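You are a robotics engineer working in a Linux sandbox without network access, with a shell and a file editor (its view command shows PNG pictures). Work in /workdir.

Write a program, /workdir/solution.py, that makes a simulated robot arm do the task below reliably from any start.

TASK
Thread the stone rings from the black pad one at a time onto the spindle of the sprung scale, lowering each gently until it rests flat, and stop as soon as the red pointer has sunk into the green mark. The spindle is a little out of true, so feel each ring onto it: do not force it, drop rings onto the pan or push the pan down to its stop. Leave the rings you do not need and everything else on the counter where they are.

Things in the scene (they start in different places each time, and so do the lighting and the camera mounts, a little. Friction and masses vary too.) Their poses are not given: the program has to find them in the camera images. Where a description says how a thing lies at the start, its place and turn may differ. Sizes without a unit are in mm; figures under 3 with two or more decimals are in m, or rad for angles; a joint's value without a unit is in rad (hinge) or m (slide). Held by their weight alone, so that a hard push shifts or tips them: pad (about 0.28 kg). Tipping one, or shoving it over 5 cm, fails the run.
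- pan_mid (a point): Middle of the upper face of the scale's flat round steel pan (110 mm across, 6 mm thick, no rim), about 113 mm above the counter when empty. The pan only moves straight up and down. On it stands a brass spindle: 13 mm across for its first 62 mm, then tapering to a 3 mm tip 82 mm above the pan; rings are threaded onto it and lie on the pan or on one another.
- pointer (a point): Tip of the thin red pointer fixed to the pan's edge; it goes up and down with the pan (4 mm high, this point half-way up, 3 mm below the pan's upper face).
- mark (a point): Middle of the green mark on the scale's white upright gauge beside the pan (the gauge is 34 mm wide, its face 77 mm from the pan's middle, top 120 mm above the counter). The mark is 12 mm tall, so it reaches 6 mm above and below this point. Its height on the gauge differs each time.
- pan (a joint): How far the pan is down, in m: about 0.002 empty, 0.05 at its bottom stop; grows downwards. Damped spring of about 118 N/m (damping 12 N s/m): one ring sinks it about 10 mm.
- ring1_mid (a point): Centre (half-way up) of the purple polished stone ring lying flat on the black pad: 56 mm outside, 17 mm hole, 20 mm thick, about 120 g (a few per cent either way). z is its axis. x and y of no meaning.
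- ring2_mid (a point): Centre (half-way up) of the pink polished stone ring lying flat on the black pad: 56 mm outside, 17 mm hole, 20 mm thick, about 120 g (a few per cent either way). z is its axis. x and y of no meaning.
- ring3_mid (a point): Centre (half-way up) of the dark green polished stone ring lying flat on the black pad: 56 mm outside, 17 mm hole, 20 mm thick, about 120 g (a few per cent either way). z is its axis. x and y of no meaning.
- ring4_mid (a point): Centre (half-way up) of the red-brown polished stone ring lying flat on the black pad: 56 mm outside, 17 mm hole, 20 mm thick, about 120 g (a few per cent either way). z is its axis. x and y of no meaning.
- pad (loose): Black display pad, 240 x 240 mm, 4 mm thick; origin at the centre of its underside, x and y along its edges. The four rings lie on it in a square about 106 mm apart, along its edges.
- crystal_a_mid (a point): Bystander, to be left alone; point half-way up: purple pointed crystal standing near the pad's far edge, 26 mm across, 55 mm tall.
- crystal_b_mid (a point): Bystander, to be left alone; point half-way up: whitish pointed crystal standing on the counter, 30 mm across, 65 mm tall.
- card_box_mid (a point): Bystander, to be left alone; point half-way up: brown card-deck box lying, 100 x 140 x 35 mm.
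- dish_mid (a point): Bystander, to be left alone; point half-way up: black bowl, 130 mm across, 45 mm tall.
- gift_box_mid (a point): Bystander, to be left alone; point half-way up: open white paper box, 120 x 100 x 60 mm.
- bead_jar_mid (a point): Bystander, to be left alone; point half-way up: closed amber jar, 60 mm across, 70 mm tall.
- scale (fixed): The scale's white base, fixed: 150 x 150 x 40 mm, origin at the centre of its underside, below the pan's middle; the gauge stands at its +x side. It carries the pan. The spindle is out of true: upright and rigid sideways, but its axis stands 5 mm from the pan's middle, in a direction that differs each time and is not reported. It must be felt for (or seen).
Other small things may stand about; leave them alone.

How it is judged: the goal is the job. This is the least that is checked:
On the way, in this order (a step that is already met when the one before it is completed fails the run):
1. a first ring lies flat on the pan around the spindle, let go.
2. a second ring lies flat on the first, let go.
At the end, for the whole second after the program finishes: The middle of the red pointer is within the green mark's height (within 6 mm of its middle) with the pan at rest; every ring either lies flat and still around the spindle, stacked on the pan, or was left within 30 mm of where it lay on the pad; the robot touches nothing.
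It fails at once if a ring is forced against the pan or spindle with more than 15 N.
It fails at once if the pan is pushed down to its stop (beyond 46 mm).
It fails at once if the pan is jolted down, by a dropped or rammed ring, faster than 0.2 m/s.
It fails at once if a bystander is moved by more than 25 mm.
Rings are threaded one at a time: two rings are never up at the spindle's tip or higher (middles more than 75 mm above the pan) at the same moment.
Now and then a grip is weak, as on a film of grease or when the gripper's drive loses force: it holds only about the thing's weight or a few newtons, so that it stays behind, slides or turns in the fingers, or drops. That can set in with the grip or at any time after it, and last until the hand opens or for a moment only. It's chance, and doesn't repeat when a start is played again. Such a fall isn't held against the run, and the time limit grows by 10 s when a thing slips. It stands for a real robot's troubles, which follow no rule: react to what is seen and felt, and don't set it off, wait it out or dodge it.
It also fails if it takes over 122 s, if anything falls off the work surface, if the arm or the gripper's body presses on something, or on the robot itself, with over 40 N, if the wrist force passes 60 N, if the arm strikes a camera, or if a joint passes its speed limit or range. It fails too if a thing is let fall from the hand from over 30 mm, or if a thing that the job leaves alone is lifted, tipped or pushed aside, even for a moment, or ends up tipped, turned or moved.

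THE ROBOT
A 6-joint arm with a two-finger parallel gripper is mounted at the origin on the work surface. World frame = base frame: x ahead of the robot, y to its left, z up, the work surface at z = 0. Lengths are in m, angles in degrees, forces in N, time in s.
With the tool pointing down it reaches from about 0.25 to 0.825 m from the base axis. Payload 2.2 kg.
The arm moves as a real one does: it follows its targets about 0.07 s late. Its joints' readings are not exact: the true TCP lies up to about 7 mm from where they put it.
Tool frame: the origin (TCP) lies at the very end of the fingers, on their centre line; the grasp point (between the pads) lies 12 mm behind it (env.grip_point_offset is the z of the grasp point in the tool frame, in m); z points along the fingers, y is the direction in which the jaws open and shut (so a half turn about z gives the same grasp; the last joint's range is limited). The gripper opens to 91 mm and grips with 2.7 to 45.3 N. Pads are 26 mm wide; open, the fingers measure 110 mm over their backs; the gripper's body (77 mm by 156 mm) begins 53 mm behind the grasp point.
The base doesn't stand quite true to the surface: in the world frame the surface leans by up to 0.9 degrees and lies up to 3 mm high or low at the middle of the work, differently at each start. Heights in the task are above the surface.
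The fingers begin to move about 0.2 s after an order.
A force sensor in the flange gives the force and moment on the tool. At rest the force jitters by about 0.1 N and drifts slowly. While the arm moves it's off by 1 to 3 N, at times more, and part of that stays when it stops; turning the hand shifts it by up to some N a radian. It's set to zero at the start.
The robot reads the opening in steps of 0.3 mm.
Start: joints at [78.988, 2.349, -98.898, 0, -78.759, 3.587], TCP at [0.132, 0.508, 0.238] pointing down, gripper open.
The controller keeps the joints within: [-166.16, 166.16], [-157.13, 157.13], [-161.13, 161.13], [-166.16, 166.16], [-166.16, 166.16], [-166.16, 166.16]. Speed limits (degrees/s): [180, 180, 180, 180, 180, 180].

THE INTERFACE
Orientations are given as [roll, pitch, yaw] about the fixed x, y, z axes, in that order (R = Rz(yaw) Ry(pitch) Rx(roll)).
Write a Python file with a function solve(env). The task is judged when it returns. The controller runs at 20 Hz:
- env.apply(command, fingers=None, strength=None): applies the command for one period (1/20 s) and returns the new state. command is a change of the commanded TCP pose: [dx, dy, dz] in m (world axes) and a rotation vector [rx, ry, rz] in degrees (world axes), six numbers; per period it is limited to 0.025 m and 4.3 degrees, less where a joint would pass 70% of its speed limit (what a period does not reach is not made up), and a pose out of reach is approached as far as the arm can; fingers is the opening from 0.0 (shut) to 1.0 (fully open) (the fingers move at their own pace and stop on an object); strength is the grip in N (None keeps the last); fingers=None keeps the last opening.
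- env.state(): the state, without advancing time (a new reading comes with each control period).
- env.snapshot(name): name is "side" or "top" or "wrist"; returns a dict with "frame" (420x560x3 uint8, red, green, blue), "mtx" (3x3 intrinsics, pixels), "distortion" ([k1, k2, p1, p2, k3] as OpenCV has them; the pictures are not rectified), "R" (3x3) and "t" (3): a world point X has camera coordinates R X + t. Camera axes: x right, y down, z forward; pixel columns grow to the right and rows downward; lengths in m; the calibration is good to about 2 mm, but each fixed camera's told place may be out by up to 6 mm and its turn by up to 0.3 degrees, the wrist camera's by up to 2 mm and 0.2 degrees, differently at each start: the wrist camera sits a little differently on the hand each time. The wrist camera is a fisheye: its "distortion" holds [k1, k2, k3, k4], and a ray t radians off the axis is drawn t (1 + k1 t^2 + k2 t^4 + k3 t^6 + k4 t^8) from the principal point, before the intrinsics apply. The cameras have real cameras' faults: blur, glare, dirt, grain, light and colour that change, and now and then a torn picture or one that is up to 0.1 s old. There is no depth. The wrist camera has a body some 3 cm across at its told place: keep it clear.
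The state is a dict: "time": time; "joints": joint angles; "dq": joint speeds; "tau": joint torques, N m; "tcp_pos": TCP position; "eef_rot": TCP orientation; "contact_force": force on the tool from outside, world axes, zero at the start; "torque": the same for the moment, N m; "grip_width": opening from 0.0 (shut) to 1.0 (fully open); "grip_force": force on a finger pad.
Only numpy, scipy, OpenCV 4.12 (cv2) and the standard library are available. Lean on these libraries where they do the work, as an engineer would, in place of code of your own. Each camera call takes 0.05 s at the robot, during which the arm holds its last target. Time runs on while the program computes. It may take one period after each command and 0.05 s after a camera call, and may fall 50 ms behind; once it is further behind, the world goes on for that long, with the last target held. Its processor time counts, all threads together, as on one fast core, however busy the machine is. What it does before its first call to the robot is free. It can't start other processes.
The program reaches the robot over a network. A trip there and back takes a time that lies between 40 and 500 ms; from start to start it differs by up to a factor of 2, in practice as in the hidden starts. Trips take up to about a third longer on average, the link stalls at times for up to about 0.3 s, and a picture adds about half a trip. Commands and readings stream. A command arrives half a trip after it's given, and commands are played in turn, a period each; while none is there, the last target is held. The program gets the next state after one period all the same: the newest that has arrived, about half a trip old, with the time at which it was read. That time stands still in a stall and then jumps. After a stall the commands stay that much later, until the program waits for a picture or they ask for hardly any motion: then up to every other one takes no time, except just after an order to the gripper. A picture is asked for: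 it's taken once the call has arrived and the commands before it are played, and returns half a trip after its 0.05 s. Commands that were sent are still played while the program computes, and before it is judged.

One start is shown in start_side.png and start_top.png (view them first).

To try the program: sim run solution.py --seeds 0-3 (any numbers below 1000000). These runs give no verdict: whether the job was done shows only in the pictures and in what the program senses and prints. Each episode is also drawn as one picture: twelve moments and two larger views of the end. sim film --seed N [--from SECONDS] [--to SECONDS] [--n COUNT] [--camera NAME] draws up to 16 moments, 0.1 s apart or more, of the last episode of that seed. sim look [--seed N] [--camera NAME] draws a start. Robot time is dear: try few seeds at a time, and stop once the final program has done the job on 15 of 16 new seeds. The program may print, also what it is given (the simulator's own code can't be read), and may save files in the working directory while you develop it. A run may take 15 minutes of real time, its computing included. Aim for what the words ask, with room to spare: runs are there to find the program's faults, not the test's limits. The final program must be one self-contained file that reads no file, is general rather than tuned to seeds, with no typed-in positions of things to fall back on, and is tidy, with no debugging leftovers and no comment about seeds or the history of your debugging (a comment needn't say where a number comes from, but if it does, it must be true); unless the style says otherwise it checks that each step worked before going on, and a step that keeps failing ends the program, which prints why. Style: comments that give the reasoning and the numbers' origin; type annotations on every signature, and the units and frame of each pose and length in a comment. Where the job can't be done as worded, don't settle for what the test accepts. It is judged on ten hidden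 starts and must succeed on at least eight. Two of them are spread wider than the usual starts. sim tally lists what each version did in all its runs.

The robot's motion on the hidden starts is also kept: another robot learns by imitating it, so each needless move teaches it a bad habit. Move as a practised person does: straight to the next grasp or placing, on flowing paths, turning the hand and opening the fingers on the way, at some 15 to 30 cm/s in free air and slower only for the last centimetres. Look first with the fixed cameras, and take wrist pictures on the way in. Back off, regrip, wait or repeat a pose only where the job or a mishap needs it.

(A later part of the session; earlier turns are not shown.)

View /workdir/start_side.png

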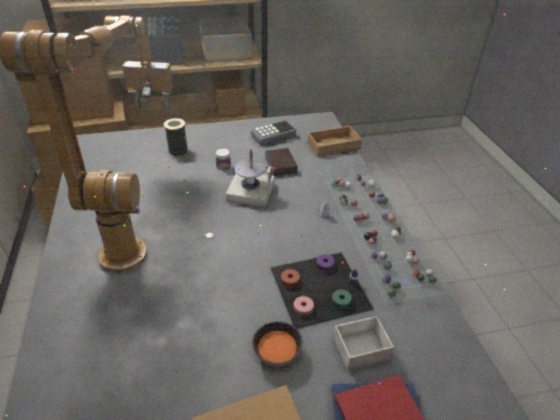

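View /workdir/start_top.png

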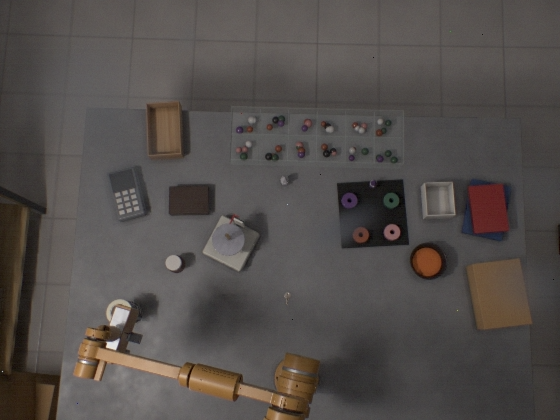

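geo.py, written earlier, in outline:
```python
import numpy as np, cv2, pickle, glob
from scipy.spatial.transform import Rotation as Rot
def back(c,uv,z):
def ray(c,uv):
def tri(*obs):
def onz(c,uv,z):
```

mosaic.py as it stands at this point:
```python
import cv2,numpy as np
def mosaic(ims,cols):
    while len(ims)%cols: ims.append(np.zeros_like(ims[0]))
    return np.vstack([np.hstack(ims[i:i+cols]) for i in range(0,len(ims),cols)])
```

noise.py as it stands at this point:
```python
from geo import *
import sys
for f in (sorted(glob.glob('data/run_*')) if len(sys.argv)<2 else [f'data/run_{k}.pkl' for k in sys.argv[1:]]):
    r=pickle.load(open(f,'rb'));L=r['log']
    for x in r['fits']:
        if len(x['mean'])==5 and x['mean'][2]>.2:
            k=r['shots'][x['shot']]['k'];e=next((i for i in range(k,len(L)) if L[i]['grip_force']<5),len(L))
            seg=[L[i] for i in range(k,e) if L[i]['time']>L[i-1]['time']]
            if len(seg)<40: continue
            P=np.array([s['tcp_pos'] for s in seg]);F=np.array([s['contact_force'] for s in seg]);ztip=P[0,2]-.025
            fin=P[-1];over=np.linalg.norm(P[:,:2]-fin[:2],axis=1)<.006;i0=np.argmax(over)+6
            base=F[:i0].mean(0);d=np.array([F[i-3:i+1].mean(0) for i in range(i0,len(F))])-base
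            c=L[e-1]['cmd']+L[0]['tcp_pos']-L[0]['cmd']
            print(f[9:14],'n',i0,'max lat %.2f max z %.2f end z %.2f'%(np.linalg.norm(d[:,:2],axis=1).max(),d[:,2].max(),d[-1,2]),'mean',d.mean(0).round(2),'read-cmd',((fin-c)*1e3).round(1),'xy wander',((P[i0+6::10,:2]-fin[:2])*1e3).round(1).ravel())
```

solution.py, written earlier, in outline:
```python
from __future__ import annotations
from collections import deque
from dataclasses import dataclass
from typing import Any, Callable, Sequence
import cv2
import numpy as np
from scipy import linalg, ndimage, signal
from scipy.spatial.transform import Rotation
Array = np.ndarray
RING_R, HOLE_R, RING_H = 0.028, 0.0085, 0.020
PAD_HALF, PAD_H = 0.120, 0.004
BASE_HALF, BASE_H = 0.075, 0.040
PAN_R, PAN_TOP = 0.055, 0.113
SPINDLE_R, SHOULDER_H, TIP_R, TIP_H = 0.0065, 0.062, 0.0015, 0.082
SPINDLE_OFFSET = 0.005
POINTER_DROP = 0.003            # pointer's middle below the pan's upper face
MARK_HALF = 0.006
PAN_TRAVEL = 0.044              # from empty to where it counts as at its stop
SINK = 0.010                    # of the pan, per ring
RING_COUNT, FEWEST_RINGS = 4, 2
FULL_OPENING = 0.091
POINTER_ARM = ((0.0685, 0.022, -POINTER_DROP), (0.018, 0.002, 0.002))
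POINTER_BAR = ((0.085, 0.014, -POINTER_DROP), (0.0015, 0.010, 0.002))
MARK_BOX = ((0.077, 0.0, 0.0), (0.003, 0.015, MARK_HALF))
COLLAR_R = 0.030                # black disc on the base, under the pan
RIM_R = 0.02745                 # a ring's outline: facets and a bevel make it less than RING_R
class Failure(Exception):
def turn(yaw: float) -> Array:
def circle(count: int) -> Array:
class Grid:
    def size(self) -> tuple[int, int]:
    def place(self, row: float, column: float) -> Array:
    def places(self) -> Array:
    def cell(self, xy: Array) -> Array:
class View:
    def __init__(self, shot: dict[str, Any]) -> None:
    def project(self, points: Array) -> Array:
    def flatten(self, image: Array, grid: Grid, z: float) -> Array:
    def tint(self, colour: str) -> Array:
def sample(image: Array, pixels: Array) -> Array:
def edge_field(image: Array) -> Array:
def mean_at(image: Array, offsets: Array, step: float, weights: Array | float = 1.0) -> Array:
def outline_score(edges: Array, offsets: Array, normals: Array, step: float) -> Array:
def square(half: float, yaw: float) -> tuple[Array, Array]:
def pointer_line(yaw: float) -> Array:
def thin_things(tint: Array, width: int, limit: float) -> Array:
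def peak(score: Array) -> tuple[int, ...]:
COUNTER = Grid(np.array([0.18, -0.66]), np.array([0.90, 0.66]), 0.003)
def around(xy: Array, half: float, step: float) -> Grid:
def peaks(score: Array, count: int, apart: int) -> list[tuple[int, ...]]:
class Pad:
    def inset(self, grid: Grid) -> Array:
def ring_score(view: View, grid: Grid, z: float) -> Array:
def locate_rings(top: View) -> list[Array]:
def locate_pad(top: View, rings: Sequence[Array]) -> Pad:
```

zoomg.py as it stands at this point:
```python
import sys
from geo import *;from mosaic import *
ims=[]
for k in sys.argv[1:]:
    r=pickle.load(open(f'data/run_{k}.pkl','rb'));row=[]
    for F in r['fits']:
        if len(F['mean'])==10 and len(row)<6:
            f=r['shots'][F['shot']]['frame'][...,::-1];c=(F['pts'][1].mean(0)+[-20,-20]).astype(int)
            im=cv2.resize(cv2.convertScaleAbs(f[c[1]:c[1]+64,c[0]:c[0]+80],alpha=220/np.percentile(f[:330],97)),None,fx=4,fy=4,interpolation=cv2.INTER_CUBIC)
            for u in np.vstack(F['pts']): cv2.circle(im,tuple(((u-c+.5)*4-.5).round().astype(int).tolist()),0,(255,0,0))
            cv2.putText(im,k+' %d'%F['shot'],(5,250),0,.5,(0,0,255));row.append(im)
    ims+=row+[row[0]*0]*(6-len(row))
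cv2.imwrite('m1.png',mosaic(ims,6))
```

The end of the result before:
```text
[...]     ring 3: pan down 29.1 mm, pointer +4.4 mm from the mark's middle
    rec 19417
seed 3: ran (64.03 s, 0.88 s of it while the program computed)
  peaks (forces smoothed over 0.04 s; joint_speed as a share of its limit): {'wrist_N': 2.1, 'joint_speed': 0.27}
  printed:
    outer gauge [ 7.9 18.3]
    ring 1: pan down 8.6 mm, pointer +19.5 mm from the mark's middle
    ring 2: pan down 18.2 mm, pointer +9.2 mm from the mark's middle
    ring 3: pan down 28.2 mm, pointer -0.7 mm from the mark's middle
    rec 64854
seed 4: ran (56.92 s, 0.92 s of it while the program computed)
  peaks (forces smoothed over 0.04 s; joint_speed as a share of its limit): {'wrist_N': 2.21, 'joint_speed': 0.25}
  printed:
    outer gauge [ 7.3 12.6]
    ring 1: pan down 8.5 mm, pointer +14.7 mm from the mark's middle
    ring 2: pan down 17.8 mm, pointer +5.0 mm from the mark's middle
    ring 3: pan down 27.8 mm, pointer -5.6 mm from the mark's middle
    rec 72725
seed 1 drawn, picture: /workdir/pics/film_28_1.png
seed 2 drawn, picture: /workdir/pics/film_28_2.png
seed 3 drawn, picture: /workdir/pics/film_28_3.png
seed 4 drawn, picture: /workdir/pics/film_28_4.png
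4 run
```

```bash
cd /workdir; cat > zoomg.py <<'E'
import sys
from geo import *;from mosaic import *
ims=[]
for k in sys.argv[1:]:
    r=pickle.load(open(f'data/run_{k}.pkl','rb'));row=[]
    for F in r['fits']:
        if len(F['mean'])==10 and F['mean'][9]>1e-3 and len(row)<4:
            f=r['shots'][F['shot']]['frame'][...,::-1];c=(F['pts'][1].mean(0)+[-28,-35]).astype(int)
            im=cv2.resize(cv2.convertScaleAbs(f[c[1]:c[1]+80,c[0]:c[0]+96],alpha=220/np.percentile(f[:330],97)),None,fx=5,fy=5,interpolation=cv2.INTER_CUBIC)
            for u in np.vstack(F['pts']): cv2.circle(im,tuple(((u-c+.5)*5-.5).round().astype(int).tolist()),1,(255,0,0))
            cv2.putText(im,k+' %d %s'%(F['shot'],np.round(F['shares'],2)),(5,390),0,.5,(0,0,255));row.append(im)
    ims+=row+[row[0]*0]*(4-len(row))
cv2.imwrite('m1.png',mosaic(ims,4))
E
python3 zoomg.py 41380 19417 64854 72725
cat > over.py <<'E'
from solution import *
from geo import *;from mosaic import *
import sys
ims=[]
for k in sys.argv[1:]:
    r=pickle.load(open(f'data/run_{k}.pkl','rb'))
    for s in r['shots']:
        if s.get('tag')!='over': continue
        v=View(s);st=np.r_[s['top'],0,0]
        e,sh=fit(v,[ring_part(v)],Estimate(st,np.diag(np.square([.004]*3+[.005]*2))),st)
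        g=around(e.mean[:2],.016,.0001);f=s['frame'][...,::-1];f=cv2.convertScaleAbs(f,alpha=230/np.percentile(f,97))
        im=v.flatten(f,g,s['tip'][2]-.02);cv2.circle(im,(160,160),65,(255,255,0));cv2.drawMarker(im,(160,160),(255,255,0),0,8)
        t=g.cell(s['tip'][:2]).round().astype(int);cv2.drawMarker(im,tuple(t.tolist()),(0,0,255),1,8)
        print(k,'ring - predicted',((e.mean[:3]-s['top'])*1e3).round(1),np.round(sh,2));ims.append(im)
cv2.imwrite('m2.png',mosaic(ims,6))
E
python3 over.py 41380 19417 64854 72725; python3 noise.py 41380 19417 64854 72725
```

View /workdir/m1.png

View /workdir/m2.png

```text
41380 ring - predicted [-0.6 -0.8 -0.6] [0.75]
41380 ring - predicted [-0.1 -0.5 -0.7] [0.94]
41380 ring - predicted [-1.  -0.9 -1.1] [0.91]
19417 ring - predicted [0.8 0.7 1.9] [0.67]
19417 ring - predicted [ 0.1 -0.8 -1.2] [0.92]
19417 ring - predicted [-0.2 -0.2 -2.5] [0.76]
64854 ring - predicted [ 0.2 -0.8 -0.1] [0.99]
64854 ring - predicted [ 0.5 -0.3 -1.3] [0.86]
64854 ring - predicted [ 0.7 -0.3 -1.7] [0.84]
72725 ring - predicted [-0.9 -0.4 -2. ] [0.76]
72725 ring - predicted [ 0.5  0.1 -0.7] [0.97]
72725 ring - predicted [-0.1 -0.1 -1.2] [0.99]
41380 n 32 max lat 1.16 max z 1.38 end z 1.05 mean [-0.25  0.28  0.19] read-cmd [0.2 0.6 0.4] xy wander [ 0.2 -0.9 -0.1 -0.1 -0.1 -0.  -0.  -0. ]
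41380 n 32 max lat 1.16 max z 1.38 end z 1.05 mean [-0.25  0.28  0.19] read-cmd [0.2 0.6 0.4] xy wander [ 0.2 -0.9 -0.1 -0.1 -0.1 -0.  -0.  -0. ]
41380 n 32 max lat 0.76 max z 1.22 end z 1.22 mean [-0.13  0.07  0.47] read-cmd [ 0.2  0.5 -1. ] xy wander [ 0.2 -0.8 -0.  -0.1 -0.1 -0.  -0.  -0. ]
41380 n 32 max lat 0.76 max z 1.22 end z 1.22 mean [-0.13  0.07  0.47] read-cmd [ 0.2  0.5 -1. ] xy wander [ 0.2 -0.8 -0.  -0.1 -0.1 -0.  -0.  -0. ]
41380 n 32 max lat 0.92 max z 2.11 end z 2.11 mean [0.01 0.31 0.55] read-cmd [0.3 0.2 0.4] xy wander [ 0.2 -0.6  0.1 -0.5  0.  -0.   0.  -0. ]
41380 n 32 max lat 0.92 max z 2.11 end z 2.11 mean [0.01 0.31 0.55] read-cmd [0.3 0.2 0.4] xy wander [ 0.2 -0.6  0.1 -0.5  0.  -0.   0.  -0. ]
19417 n 33 max lat 1.07 max z 1.90 end z 1.85 mean [-0.24  0.09  0.27] read-cmd [ 0.3  0.6 -0.9] xy wander [-0.3 -0.6 -0.5  0.1 -0.4  0.2 -0.1 -0. ]
19417 n 33 max lat 1.07 max z 1.90 end z 1.85 mean [-0.24  0.09  0.27] read-cmd [ 0.3  0.6 -0.9] xy wander [-0.3 -0.6 -0.5  0.1 -0.4  0.2 -0.1 -0. ]
19417 n 34 max lat 1.12 max z 1.52 end z 1.52 mean [-0.16  0.72  0.34] read-cmd [ 0.3  0.3 -7.4] xy wander [-0.  -0.9 -0.2 -0.1 -0.3 -0.1  0.   0. ]
19417 n 34 max lat 1.12 max z 1.52 end z 1.52 mean [-0.16  0.72  0.34] read-cmd [ 0.3  0.3 -7.4] xy wander [-0.  -0.9 -0.2 -0.1 -0.3 -0.1  0.   0. ]
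19417 n 32 max lat 1.54 max z 1.14 end z 1.08 mean [0.14 0.83 0.51] read-cmd [ 0.3  0.1 -0.9] xy wander [ 0.1 -0.9 -0.2 -0.6 -0.1 -0.3  0.  -0. ]
19417 n 32 max lat 1.54 max z 1.14 end z 1.08 mean [0.14 0.83 0.51] read-cmd [ 0.3  0.1 -0.9] xy wander [ 0.1 -0.9 -0.2 -0.6 -0.1 -0.3  0.  -0. ]
64854 n 37 max lat 0.99 max z 1.75 end z 1.72 mean [0.24 0.12 0.52] read-cmd [  0.3   0.5 -28.4] xy wander [-1.3 -0.6 -0.9 -0.4 -0.6 -0.2 -0.  -0. ]
64854 n 37 max lat 0.99 max z 1.75 end z 1.72 mean [0.24 0.12 0.52] read-cmd [  0.3   0.5 -28.4] xy wander [-1.3 -0.6 -0.9 -0.4 -0.6 -0.2 -0.  -0. ]
64854 n 35 max lat 0.98 max z 1.59 end z 1.03 mean [-0.1   0.19  0.64] read-cmd [  0.1   0.8 -28.4] xy wander [-0.7 -1.1 -0.5 -0.8 -0.4 -0.3  0.  -0. ]
64854 n 35 max lat 0.98 max z 1.59 end z 1.03 mean [-0.1   0.19  0.64] read-cmd [  0.1   0.8 -28.4] xy wander [-0.7 -1.1 -0.5 -0.8 -0.4 -0.3  0.  -0. ]
64854 n 33 max lat 1.10 max z 1.01 end z 0.88 mean [-0.03  0.68  0.2 ] read-cmd [ 0.3  0.2 -7.3] xy wander [-0.7 -0.7 -0.2 -0.7 -0.1 -0.1  0.   0. ]
64854 n 33 max lat 1.10 max z 1.01 end z 0.88 mean [-0.03  0.68  0.2 ] read-cmd [ 0.3  0.2 -7.3] xy wander [-0.7 -0.7 -0.2 -0.7 -0.1 -0.1  0.   0. ]
72725 n 32 max lat 0.75 max z 1.92 end z 1.90 mean [-0.11 -0.18  0.43] read-cmd [ 0.2  0.5 -1. ] xy wander [ 0.  -0.5 -0.2 -0.2 -0.2 -0.1 -0.  -0. ]
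72725 n 32 max lat 0.75 max z 1.92 end z 1.90 mean [-0.11 -0.18  0.43] read-cmd [ 0.2  0.5 -1. ] xy wander [ 0.  -0.5 -0.2 -0.2 -0.2 -0.1 -0.  -0. ]
72725 n 32 max lat 0.95 max z 1.23 end z 1.12 mean [-0.22  0.01  0.37] read-cmd [ 0.2  0.5 -1. ] xy wander [ 0.2 -0.7 -0.1 -0.1 -0.2 -0.1 -0.  -0. ]
72725 n 32 max lat 0.95 max z 1.23 end z 1.12 mean [-0.22  0.01  0.37] read-cmd [ 0.2  0.5 -1. ] xy wander [ 0.2 -0.7 -0.1 -0.1 -0.2 -0.1 -0.  -0. ]
72725 n 32 max lat 1.04 max z 2.23 end z 1.63 mean [ 0.42 -0.06  0.81] read-cmd [ 0.3  0.2 -1. ] xy wander [ 0.3 -0.6 -0.1 -0.2 -0.  -0.1]
72725 n 32 max lat 1.04 max z 2.23 end z 1.63 mean [ 0.42 -0.06  0.81] read-cmd [ 0.3  0.2 -1. ] xy wander [ 0.3 -0.6 -0.1 -0.2 -0.  -0.1]
```

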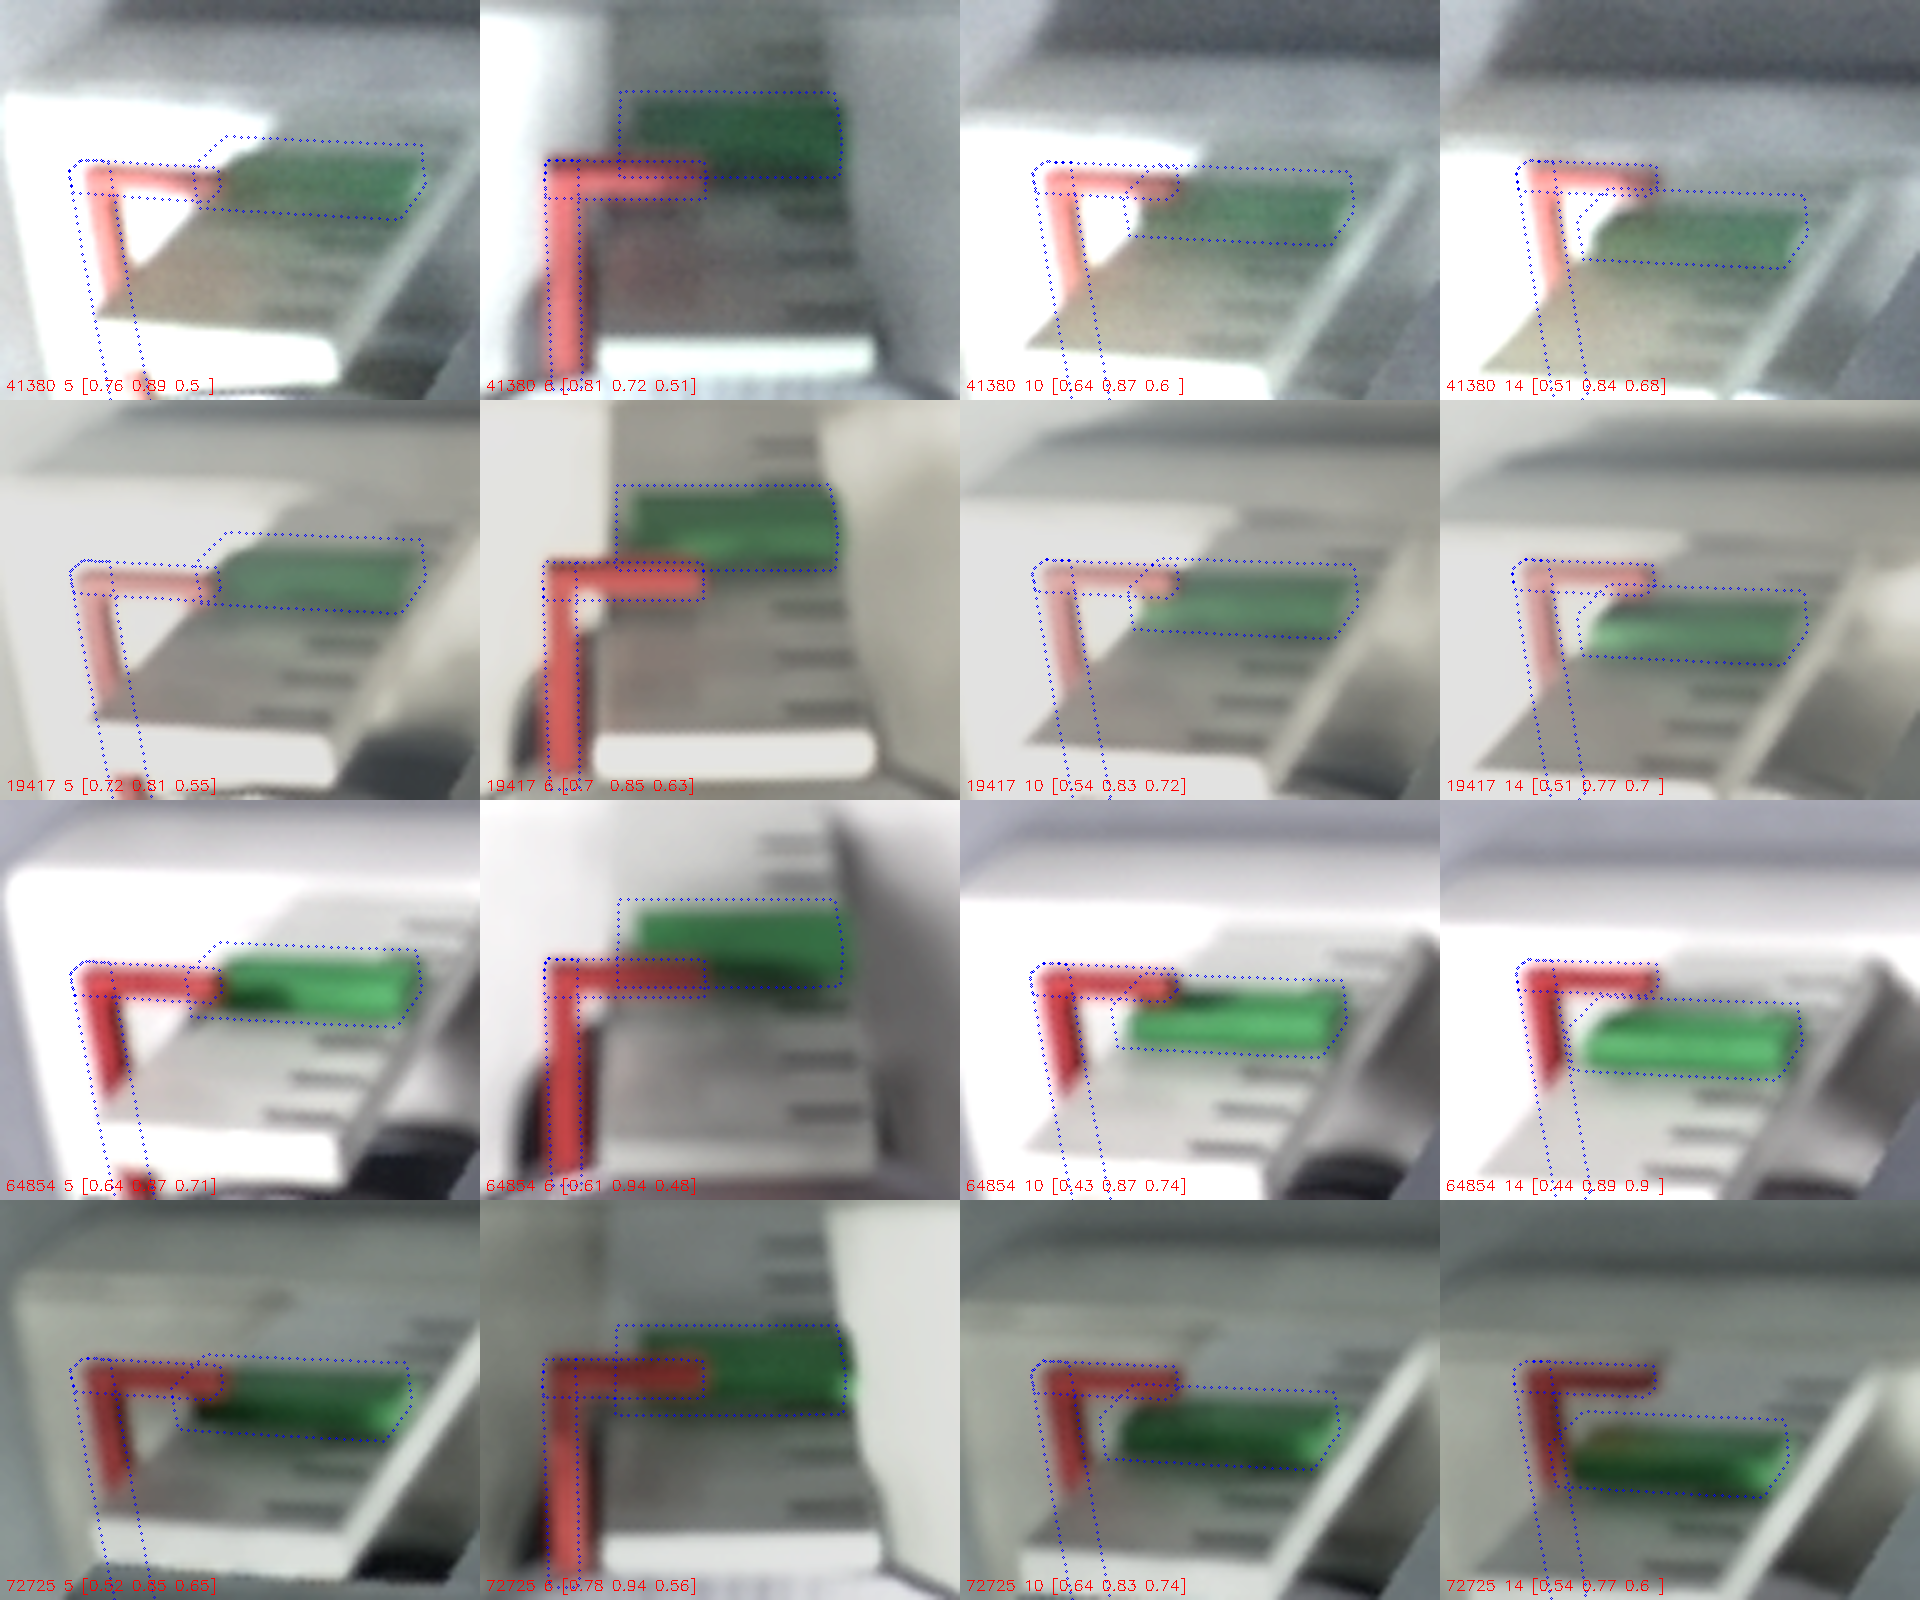

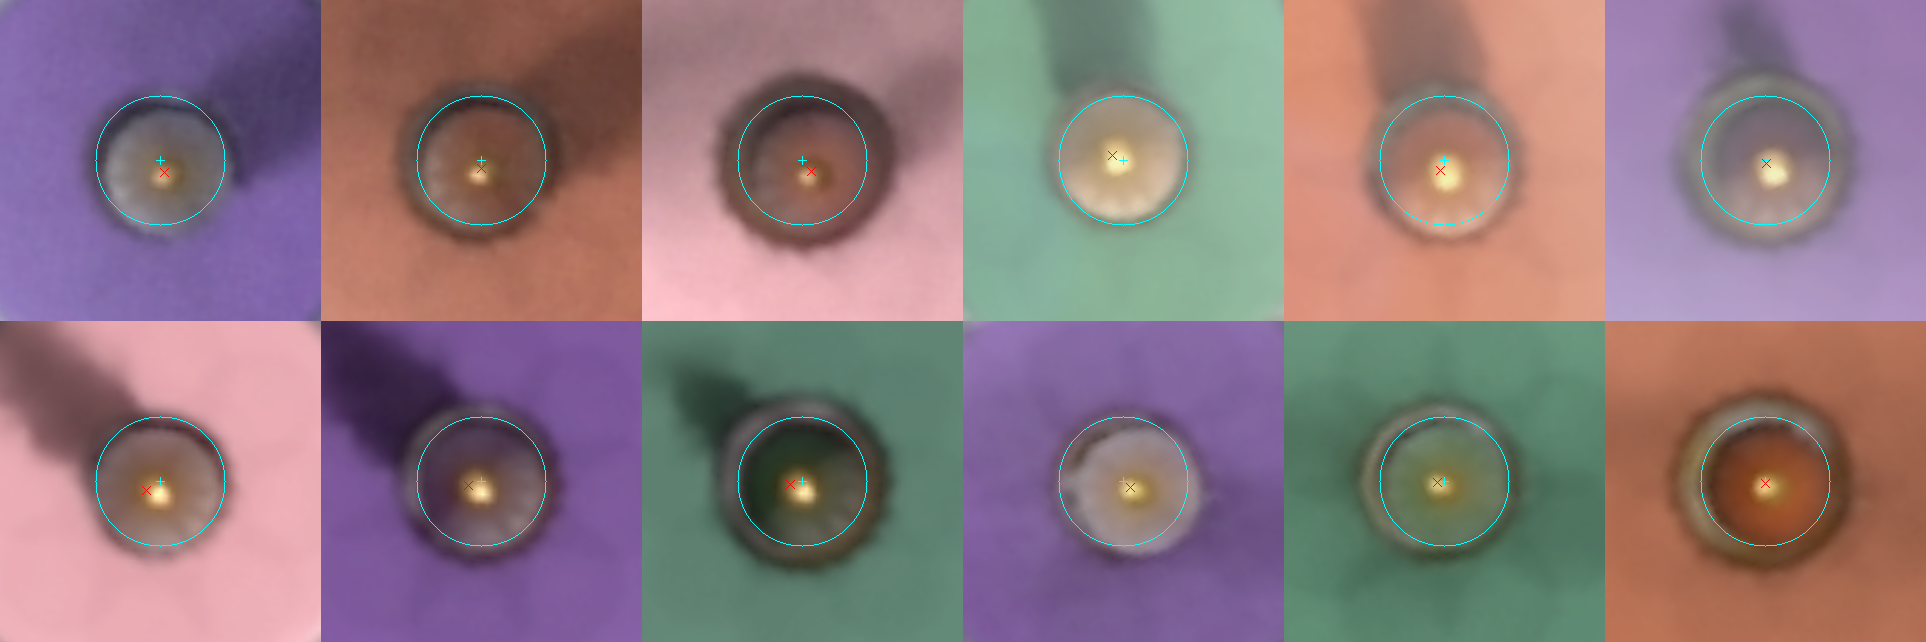

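```bash
cd /workdir; cat > cal2.py <<'E'
from solution import *
import solution as S
from geo import *
def gauge_fit(v,mean,sunk,mark,mode):
    sc=Scale(mean[:2],0)
    # parameters: bar dx, bar dy, arm dy, mark dx, mark dy about the nominal boxes
    m=mean.copy();m[9]=sunk;m[8]=mark
    red,green=v.tint('red'),v.tint('green');out=[]
    for box,pose,img in ((((0.0845,.014,-.003),(.0015,.01,.002)),sc.pan_pose,red),(((0.078,.022,-.003),(.008,.002,.002)),sc.pan_pose,red),(((.077,-.002,0),(.003,.015,.006)),sc.mark_pose,green)):
        R,o=pose(m);P=Part(lambda q:(R,o+R@np.r_[q,0]),hull_outline(box_corners(box)),img)
        e,sh=fit(v,[P],Estimate(np.zeros(2),np.eye(2)*.003**2),np.zeros(2));out.append(e.mean*1e3)
    return out
log,sh=pickle.load(open('data/p2.pkl','rb'))
mean=np.array([511.5,80.3,120.5,0,0,-479.5,.4,5.4,0,0])/1e3
for i in (0,1,2,3,4,5,9,11):
    v=View(sh[i]);b,a,m=gauge_fit(v,mean,0,-.028,0)
    e=Scale(mean[:2],0).frame(mean,[0,0,0]);eye=(v.eye-e[1])@e[0]
    print(i,'tan',((eye[:2]-[.077,0])/(eye[2]+.028)).round(2),'bar',b.round(2),'arm',a.round(2),'mark',m.round(2),'| mark-bar x %.2f  mark-arm y %.2f  mark-bar y %.2f'%(m[0]-b[0],m[1]-a[1],m[1]-b[1]))
for k,mk in (('41380',-.034),('19417',-.035),('64854',-.030),('72725',-.026)):
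    r=pickle.load(open(f'data/run_{k}.pkl','rb'));F=[f for f in r['fits'] if len(f['mean'])==10];mean=F[1]['mean'];print(k)
    for f,n in zip(F[1:],(0,1,1,2,3)):
        v=View(r['shots'][f['shot']]);b,a,m=gauge_fit(v,mean,n*.01,mk,0)
        e=Scale(mean[:2],0).frame(mean,[0,0,0]);eye=(v.eye-e[1])@e[0];t=(eye[:2]-[.077,0])/(eye[2]-mk)
        print(n,'tan',t.round(2),'bar',b.round(2),'arm',a.round(2),'mark',m.round(2),'| mark-bar x %.2f  mark-arm y %.2f'%(m[0]-b[0],m[1]-a[1]),' as gap error x %.1f y %.1f'%((m[0]-b[0])/t[0],(m[1]-a[1])/t[1]))
E
python3 cal2.py
```

```text
0 tan [0.46 0.08] bar [-0.85 -1.11] arm [-0.73 -1.23] mark [ 0.02 -0.64] | mark-bar x 0.87  mark-arm y 0.59  mark-bar y 0.46
1 tan [0.76 0.12] bar [-1.24 -0.74] arm [-2.38 -0.46] mark [-1.12 -0.4 ] | mark-bar x 0.11  mark-arm y 0.06  mark-bar y 0.34
2 tan [-0.03  0.07] bar [0.35 0.36] arm [0.25 0.22] mark [ 1.03 -0.12] | mark-bar x 0.68  mark-arm y -0.34  mark-bar y -0.48
3 tan [-0.05  0.09] bar [0.07 0.6 ] arm [-0.15  0.54] mark [ 0.7  -0.13] | mark-bar x 0.62  mark-arm y -0.67  mark-bar y -0.74
4 tan [-0.05  0.1 ] bar [-0.01  0.65] arm [-0.16  0.6 ] mark [ 0.75 -0.17] | mark-bar x 0.76  mark-arm y -0.77  mark-bar y -0.83
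5 tan [-0.05  0.11] bar [0.08 0.84] arm [-0.17  0.64] mark [ 0.68 -0.04] | mark-bar x 0.60  mark-arm y -0.68  mark-bar y -0.87
9 tan [-0.04 -0.18] bar [0.22 0.54] arm [0.47 0.7 ] mark [1.33 0.26] | mark-bar x 1.11  mark-arm y -0.44  mark-bar y -0.29
11 tan [-0.03  0.07] bar [0.29 0.41] arm [0.25 0.32] mark [1.17 0.21] | mark-bar x 0.88  mark-arm y -0.11  mark-bar y -0.20
41380
0 tan [ 0.05 -0.4 ] bar [-0.59 -0.02] arm [ 0.02 -0.18] mark [-0.01 -0.31] | mark-bar x 0.58  mark-arm y -0.12  as gap error x 11.2 y 0.3
1 tan [ 0.43 -0.42] bar [-0.72 -0.59] arm [-0.96 -0.03] mark [-0.65 -1.03] | mark-bar x 0.08  mark-arm y -1.00  as gap error x 0.2 y 2.4
1 tan [0.71 0.06] bar [-0.61 -0.29] arm [-1.57 -0.3 ] mark [-0.93  0.28] | mark-bar x -0.32  mark-arm y 0.58  as gap error x -0.5 y 10.5
2 tan [ 0.43 -0.42] bar [-0.82 -0.23] arm [-1.26  0.12] mark [-0.42 -0.23] | mark-bar x 0.39  mark-arm y -0.35  as gap error x 0.9 y 0.8
3 tan [ 0.43 -0.41] bar [-0.55 -0.17] arm [-0.68 -0.11] mark [-0.31  0.21] | mark-bar x 0.24  mark-arm y 0.31  as gap error x 0.6 y -0.8
19417
0 tan [ 0.05 -0.39] bar [0.3  0.55] arm [ 0.9  -0.01] mark [ 1.1  -0.18] | mark-bar x 0.80  mark-arm y -0.18  as gap error x 15.5 y 0.4
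1 tan [ 0.43 -0.42] bar [ 0.13 -0.37] arm [-0.11 -0.08] mark [ 0.28 -0.51] | mark-bar x 0.15  mark-arm y -0.43  as gap error x 0.3 y 1.0
1 tan [0.71 0.06] bar [-0.81 -0.18] arm [-1.51 -0.1 ] mark [-0.63  0.93] | mark-bar x 0.19  mark-arm y 1.03  as gap error x 0.3 y 16.4
2 tan [ 0.43 -0.42] bar [ 0.13 -0.25] arm [ 0.01 -0.15] mark [0.51 0.59] | mark-bar x 0.38  mark-arm y 0.73  as gap error x 0.9 y -1.8
3 tan [ 0.43 -0.42] bar [ 0.1  -0.29] arm [-0.18  0.08] mark [0.25 0.35] | mark-bar x 0.15  mark-arm y 0.27  as gap error x 0.3 y -0.6
64854
0 tan [ 0.06 -0.4 ] bar [-0.18  0.55] arm [0.13 0.51] mark [0.11 0.11] | mark-bar x 0.29  mark-arm y -0.40  as gap error x 4.8 y 1.0
1 tan [ 0.45 -0.43] bar [-1.29  0.49] arm [-1.31  0.94] mark [-0.75  1.21] | mark-bar x 0.55  mark-arm y 0.26  as gap error x 1.2 y -0.6
1 tan [0.74 0.06] bar [-1.06 -0.56] arm [-1.91 -0.47] mark [-1.06 -0.61] | mark-bar x 0.00  mark-arm y -0.14  as gap error x 0.0 y -2.3
2 tan [ 0.45 -0.43] bar [-1.16  0.48] arm [-1.27  0.74] mark [-0.84  0.97] | mark-bar x 0.32  mark-arm y 0.23  as gap error x 0.7 y -0.5
3 tan [ 0.45 -0.43] bar [-1.04  0.58] arm [-1.1   0.61] mark [-0.64  1.31] | mark-bar x 0.40  mark-arm y 0.70  as gap error x 0.9 y -1.6
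72725
0 tan [ 0.06 -0.4 ] bar [0.02 0.1 ] arm [0.49 0.44] mark [0.36 0.12] | mark-bar x 0.34  mark-arm y -0.32  as gap error x 6.0 y 0.8
1 tan [ 0.45 -0.44] bar [-1.16 -0.21] arm [-1.19  0.4 ] mark [-1.18  0.27] | mark-bar x -0.03  mark-arm y -0.13  as gap error x -0.1 y 0.3
1 tan [0.74 0.06] bar [-1.08 -0.79] arm [-1.98 -0.78] mark [-2.01 -0.55] | mark-bar x -0.93  mark-arm y 0.23  as gap error x -1.3 y 3.6
2 tan [ 0.45 -0.44] bar [-1.34  0.31] arm [-1.66  0.34] mark [-1.16  0.3 ] | mark-bar x 0.17  mark-arm y -0.04  as gap error x 0.4 y 0.1
3 tan [ 0.45 -0.44] bar [-0.63  0.14] arm [-1.27 -0.18] mark [-0.94 -0.02] | mark-bar x -0.31  mark-arm y 0.16  as gap error x -0.7 y -0.4
```

```bash
cd /workdir; cat > over2.py <<'E'
from solution import *
from geo import *
import sys
E=[]
for k in sys.argv[1:]:
    r=pickle.load(open(f'data/run_{k}.pkl','rb'));L=r['log'];sh=r['shots']
    sc=Scale(np.zeros(2),0);sc.known.mean=[f for f in r['fits'] if len(f['mean'])==10 and f['mean'][9]<1e-3][-1]['mean'];Ry=turn(sc.yaw)
    n=0
    for i,s in enumerate(sh):
        if s.get('tag')!='over': continue
        n+=1
        H=[f for f in r['fits'] if len(f['mean'])==5 and f['mean'][2]>.2 and f['shot']<i][-2:];b=sh[H[0]['shot']]
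        tcp=View(b).eye-Rot.from_euler('xyz',b['state']['eef_rot'],degrees=True).apply(CAMERA)
        h=H[0] if H[0]['shares'][0]+.08>=H[1]['shares'][0] else H[1]
        e=next(j for j in range(b['k'],len(L)) if L[j]['grip_force']<5);fin=L[e-1]
        dR=Rot.from_euler('xyz',fin['eef_rot'],degrees=True)*Rot.from_euler('xyz',b['state']['eef_rot'],degrees=True).inv()
        put=fin['tcp_pos']+h['mean'][:3]-tcp
        v=View(s);st=np.r_[s['top'],0,0]
        ring=fit(v,[ring_part(v)],Estimate(st,np.diag(np.square([.004]*3+[.005]*2))),st)[0].mean[:3]
        g=around(s['tip'],.003,.0001);im=v.flatten(v.rgb[...,0]+v.rgb[...,1],g,s['tip'][2]);w=np.clip(im-np.percentile(im,85),0,None);tip=np.r_[g.place(*ndimage.center_of_mass(w)),s['tip'][2]]
        f=lambda x:(x@Ry*1e3)[:2].round(1)
        E.append([f(put-s['top']),f(ring-put),f(tip-s['tip']),f(ring-tip+(s['tip']-s['top'])),f(ring-tip)])
        print(k,n,'put-target',E[-1][0],'seen-put',E[-1][1],'tip-pred',E[-1][2],'ERR',E[-1][3],'raw',E[-1][4],'held',((h['mean'][:3]-tcp)@Ry*1e3).round(1),'tilt',(h['mean'][3:]*1e3).round(),np.round([x['shares'][0] for x in H],2),'sc tilt',(sc.known.mean[3:5]*1e3).round())
print(np.mean(E,0).ravel(),np.std(E,0).ravel())
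E
python3 over2.py 41380 19417 64854 72725
cat > kin.py <<'E'
from geo import *
from scipy.optimize import least_squares
L=pickle.load(open('data/p1.pkl','rb'))[0][::3]
def res(p):
    o=[]
    for s in L:
        q=np.radians(s['joints']);z=Rot.from_euler('xyz',s['eef_rot'],degrees=True).as_matrix()[:,2]
        w=Rot.from_euler('z',-q[0]).apply(s['tcp_pos']-p[0]*z)
        o+=[w[0]-p[1]*np.sin(q[1])-p[2]*np.sin(q[1]-q[2])-p[5],w[1]-p[4],w[2]-p[3]-p[1]*np.cos(q[1])-p[2]*np.cos(q[1]-q[2])]
    return o
r=least_squares(res,[.3,.4,.4,.2,0,0]);print(r.x,np.abs(r.fun).max())
E
python3 kin.py
```

```text
41380 1 put-target [-0.1  0.2] seen-put [-0.6 -0.9] tip-pred [-0.4  0.6] ERR [-0.2 -1.3] raw [-0.1 -1.8] held [ 0.9  0.2 15.3] tilt [-2.  2.] [0.65 0.7 ] sc tilt [-8. -3.]
41380 2 put-target [-0.   0.3] seen-put [-0.2 -0.8] tip-pred [-0.3  0.7] ERR [ 0.1 -1.1] raw [ 0.2 -1.4] held [ 0.9  0.2 14.6] tilt [-2.  2.] [0.71 0.74] sc tilt [-8. -3.]
41380 3 put-target [-0.1 -0.1] seen-put [-1.1 -0.6] tip-pred [-0.4  0.7] ERR [-0.8 -1.5] raw [-0.7 -1.6] held [ 0.8  0.3 13.8] tilt [-2.  2.] [0.69 0.7 ] sc tilt [-8. -3.]
19417 1 put-target [0.  0.4] seen-put [0.4 0.6] tip-pred [0.3 0.7] ERR [0.1 0.2] raw [0.6 0.1] held [-0.6 -1.6  9.9] tilt [1. 4.] [0.62 0.69] sc tilt [-4. -6.]
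19417 2 put-target [0.3 0.1] seen-put [ 0.1 -0.7] tip-pred [0.3 0.8] ERR [ 0.2 -1.4] raw [ 0.4 -1.5] held [ 0.7 -1.3 13.5] tilt [0. 3.] [0.67 0.66] sc tilt [-4. -6.]
19417 3 put-target [ 0.1 -0.1] seen-put [-0.2 -0.2] tip-pred [0.2 1. ] ERR [-0.4 -1.3] raw [-0.2 -1.3] held [ 0.2 -1.5 13. ] tilt [1. 3.] [0.59 0.64] sc tilt [-4. -6.]
64854 1 put-target [0.2 0. ] seen-put [-0.1 -0.8] tip-pred [1.1 0.4] ERR [-1.  -1.1] raw [ 0.2 -1.3] held [ 0.6 -1.  12.6] tilt [-2.  3.] [0.77 0.83] sc tilt [ -2. -20.]
64854 2 put-target [-0.   0.2] seen-put [ 0.4 -0.6] tip-pred [1.1 0.5] ERR [-0.6 -0.8] raw [ 0.2 -1. ] held [ 0.2 -1.1 13.4] tilt [-1.  0.] [0.62 0.54] sc tilt [ -2. -20.]
64854 3 put-target [ 0.1 -0.2] seen-put [ 0.6 -0.2] tip-pred [1.1 0.5] ERR [-0.4 -0.9] raw [ 0. -1.] held [ 0.2 -1.4 12.7] tilt [-1.  1.] [0.6  0.64] sc tilt [ -2. -20.]
72725 1 put-target [-0.2  0. ] seen-put [-0.5 -0.8] tip-pred [-0.1  0.2] ERR [-0.6 -0.9] raw [-0.3 -1.1] held [ 1.  -1.3 16.1] tilt [ 0. -0.] [0.65 0.64] sc tilt [-4. -3.]
72725 2 put-target [0. 0.] seen-put [0.4 0.3] tip-pred [0.  0.3] ERR [ 0.4 -0. ] raw [ 0.6 -0.1] held [ 1.1 -1.5 16.4] tilt [1. 0.] [0.7  0.68] sc tilt [-4. -3.]
72725 3 put-target [-0.1 -0.3] seen-put [0.1 0.2] tip-pred [-0.1  0.4] ERR [ 0.1 -0.5] raw [ 0.2 -0.6] held [ 0.3 -1.5 15.1] tilt [ 1. -1.] [0.71 0.52] sc tilt [-4. -3.]
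[ 0.0167  0.0417 -0.0583 -0.375   0.2333  0.5667 -0.2583 -0.8833  0.0917 -1.05  ] [0.1344 0.1977 0.4769 0.485  0.5497 0.2173 0.4232 0.5161 0.3616 0.559 ]
[ 0.2999  0.3844  0.5196  0.2589 -0.0321 -0.0021] 0.012295726985541641
```

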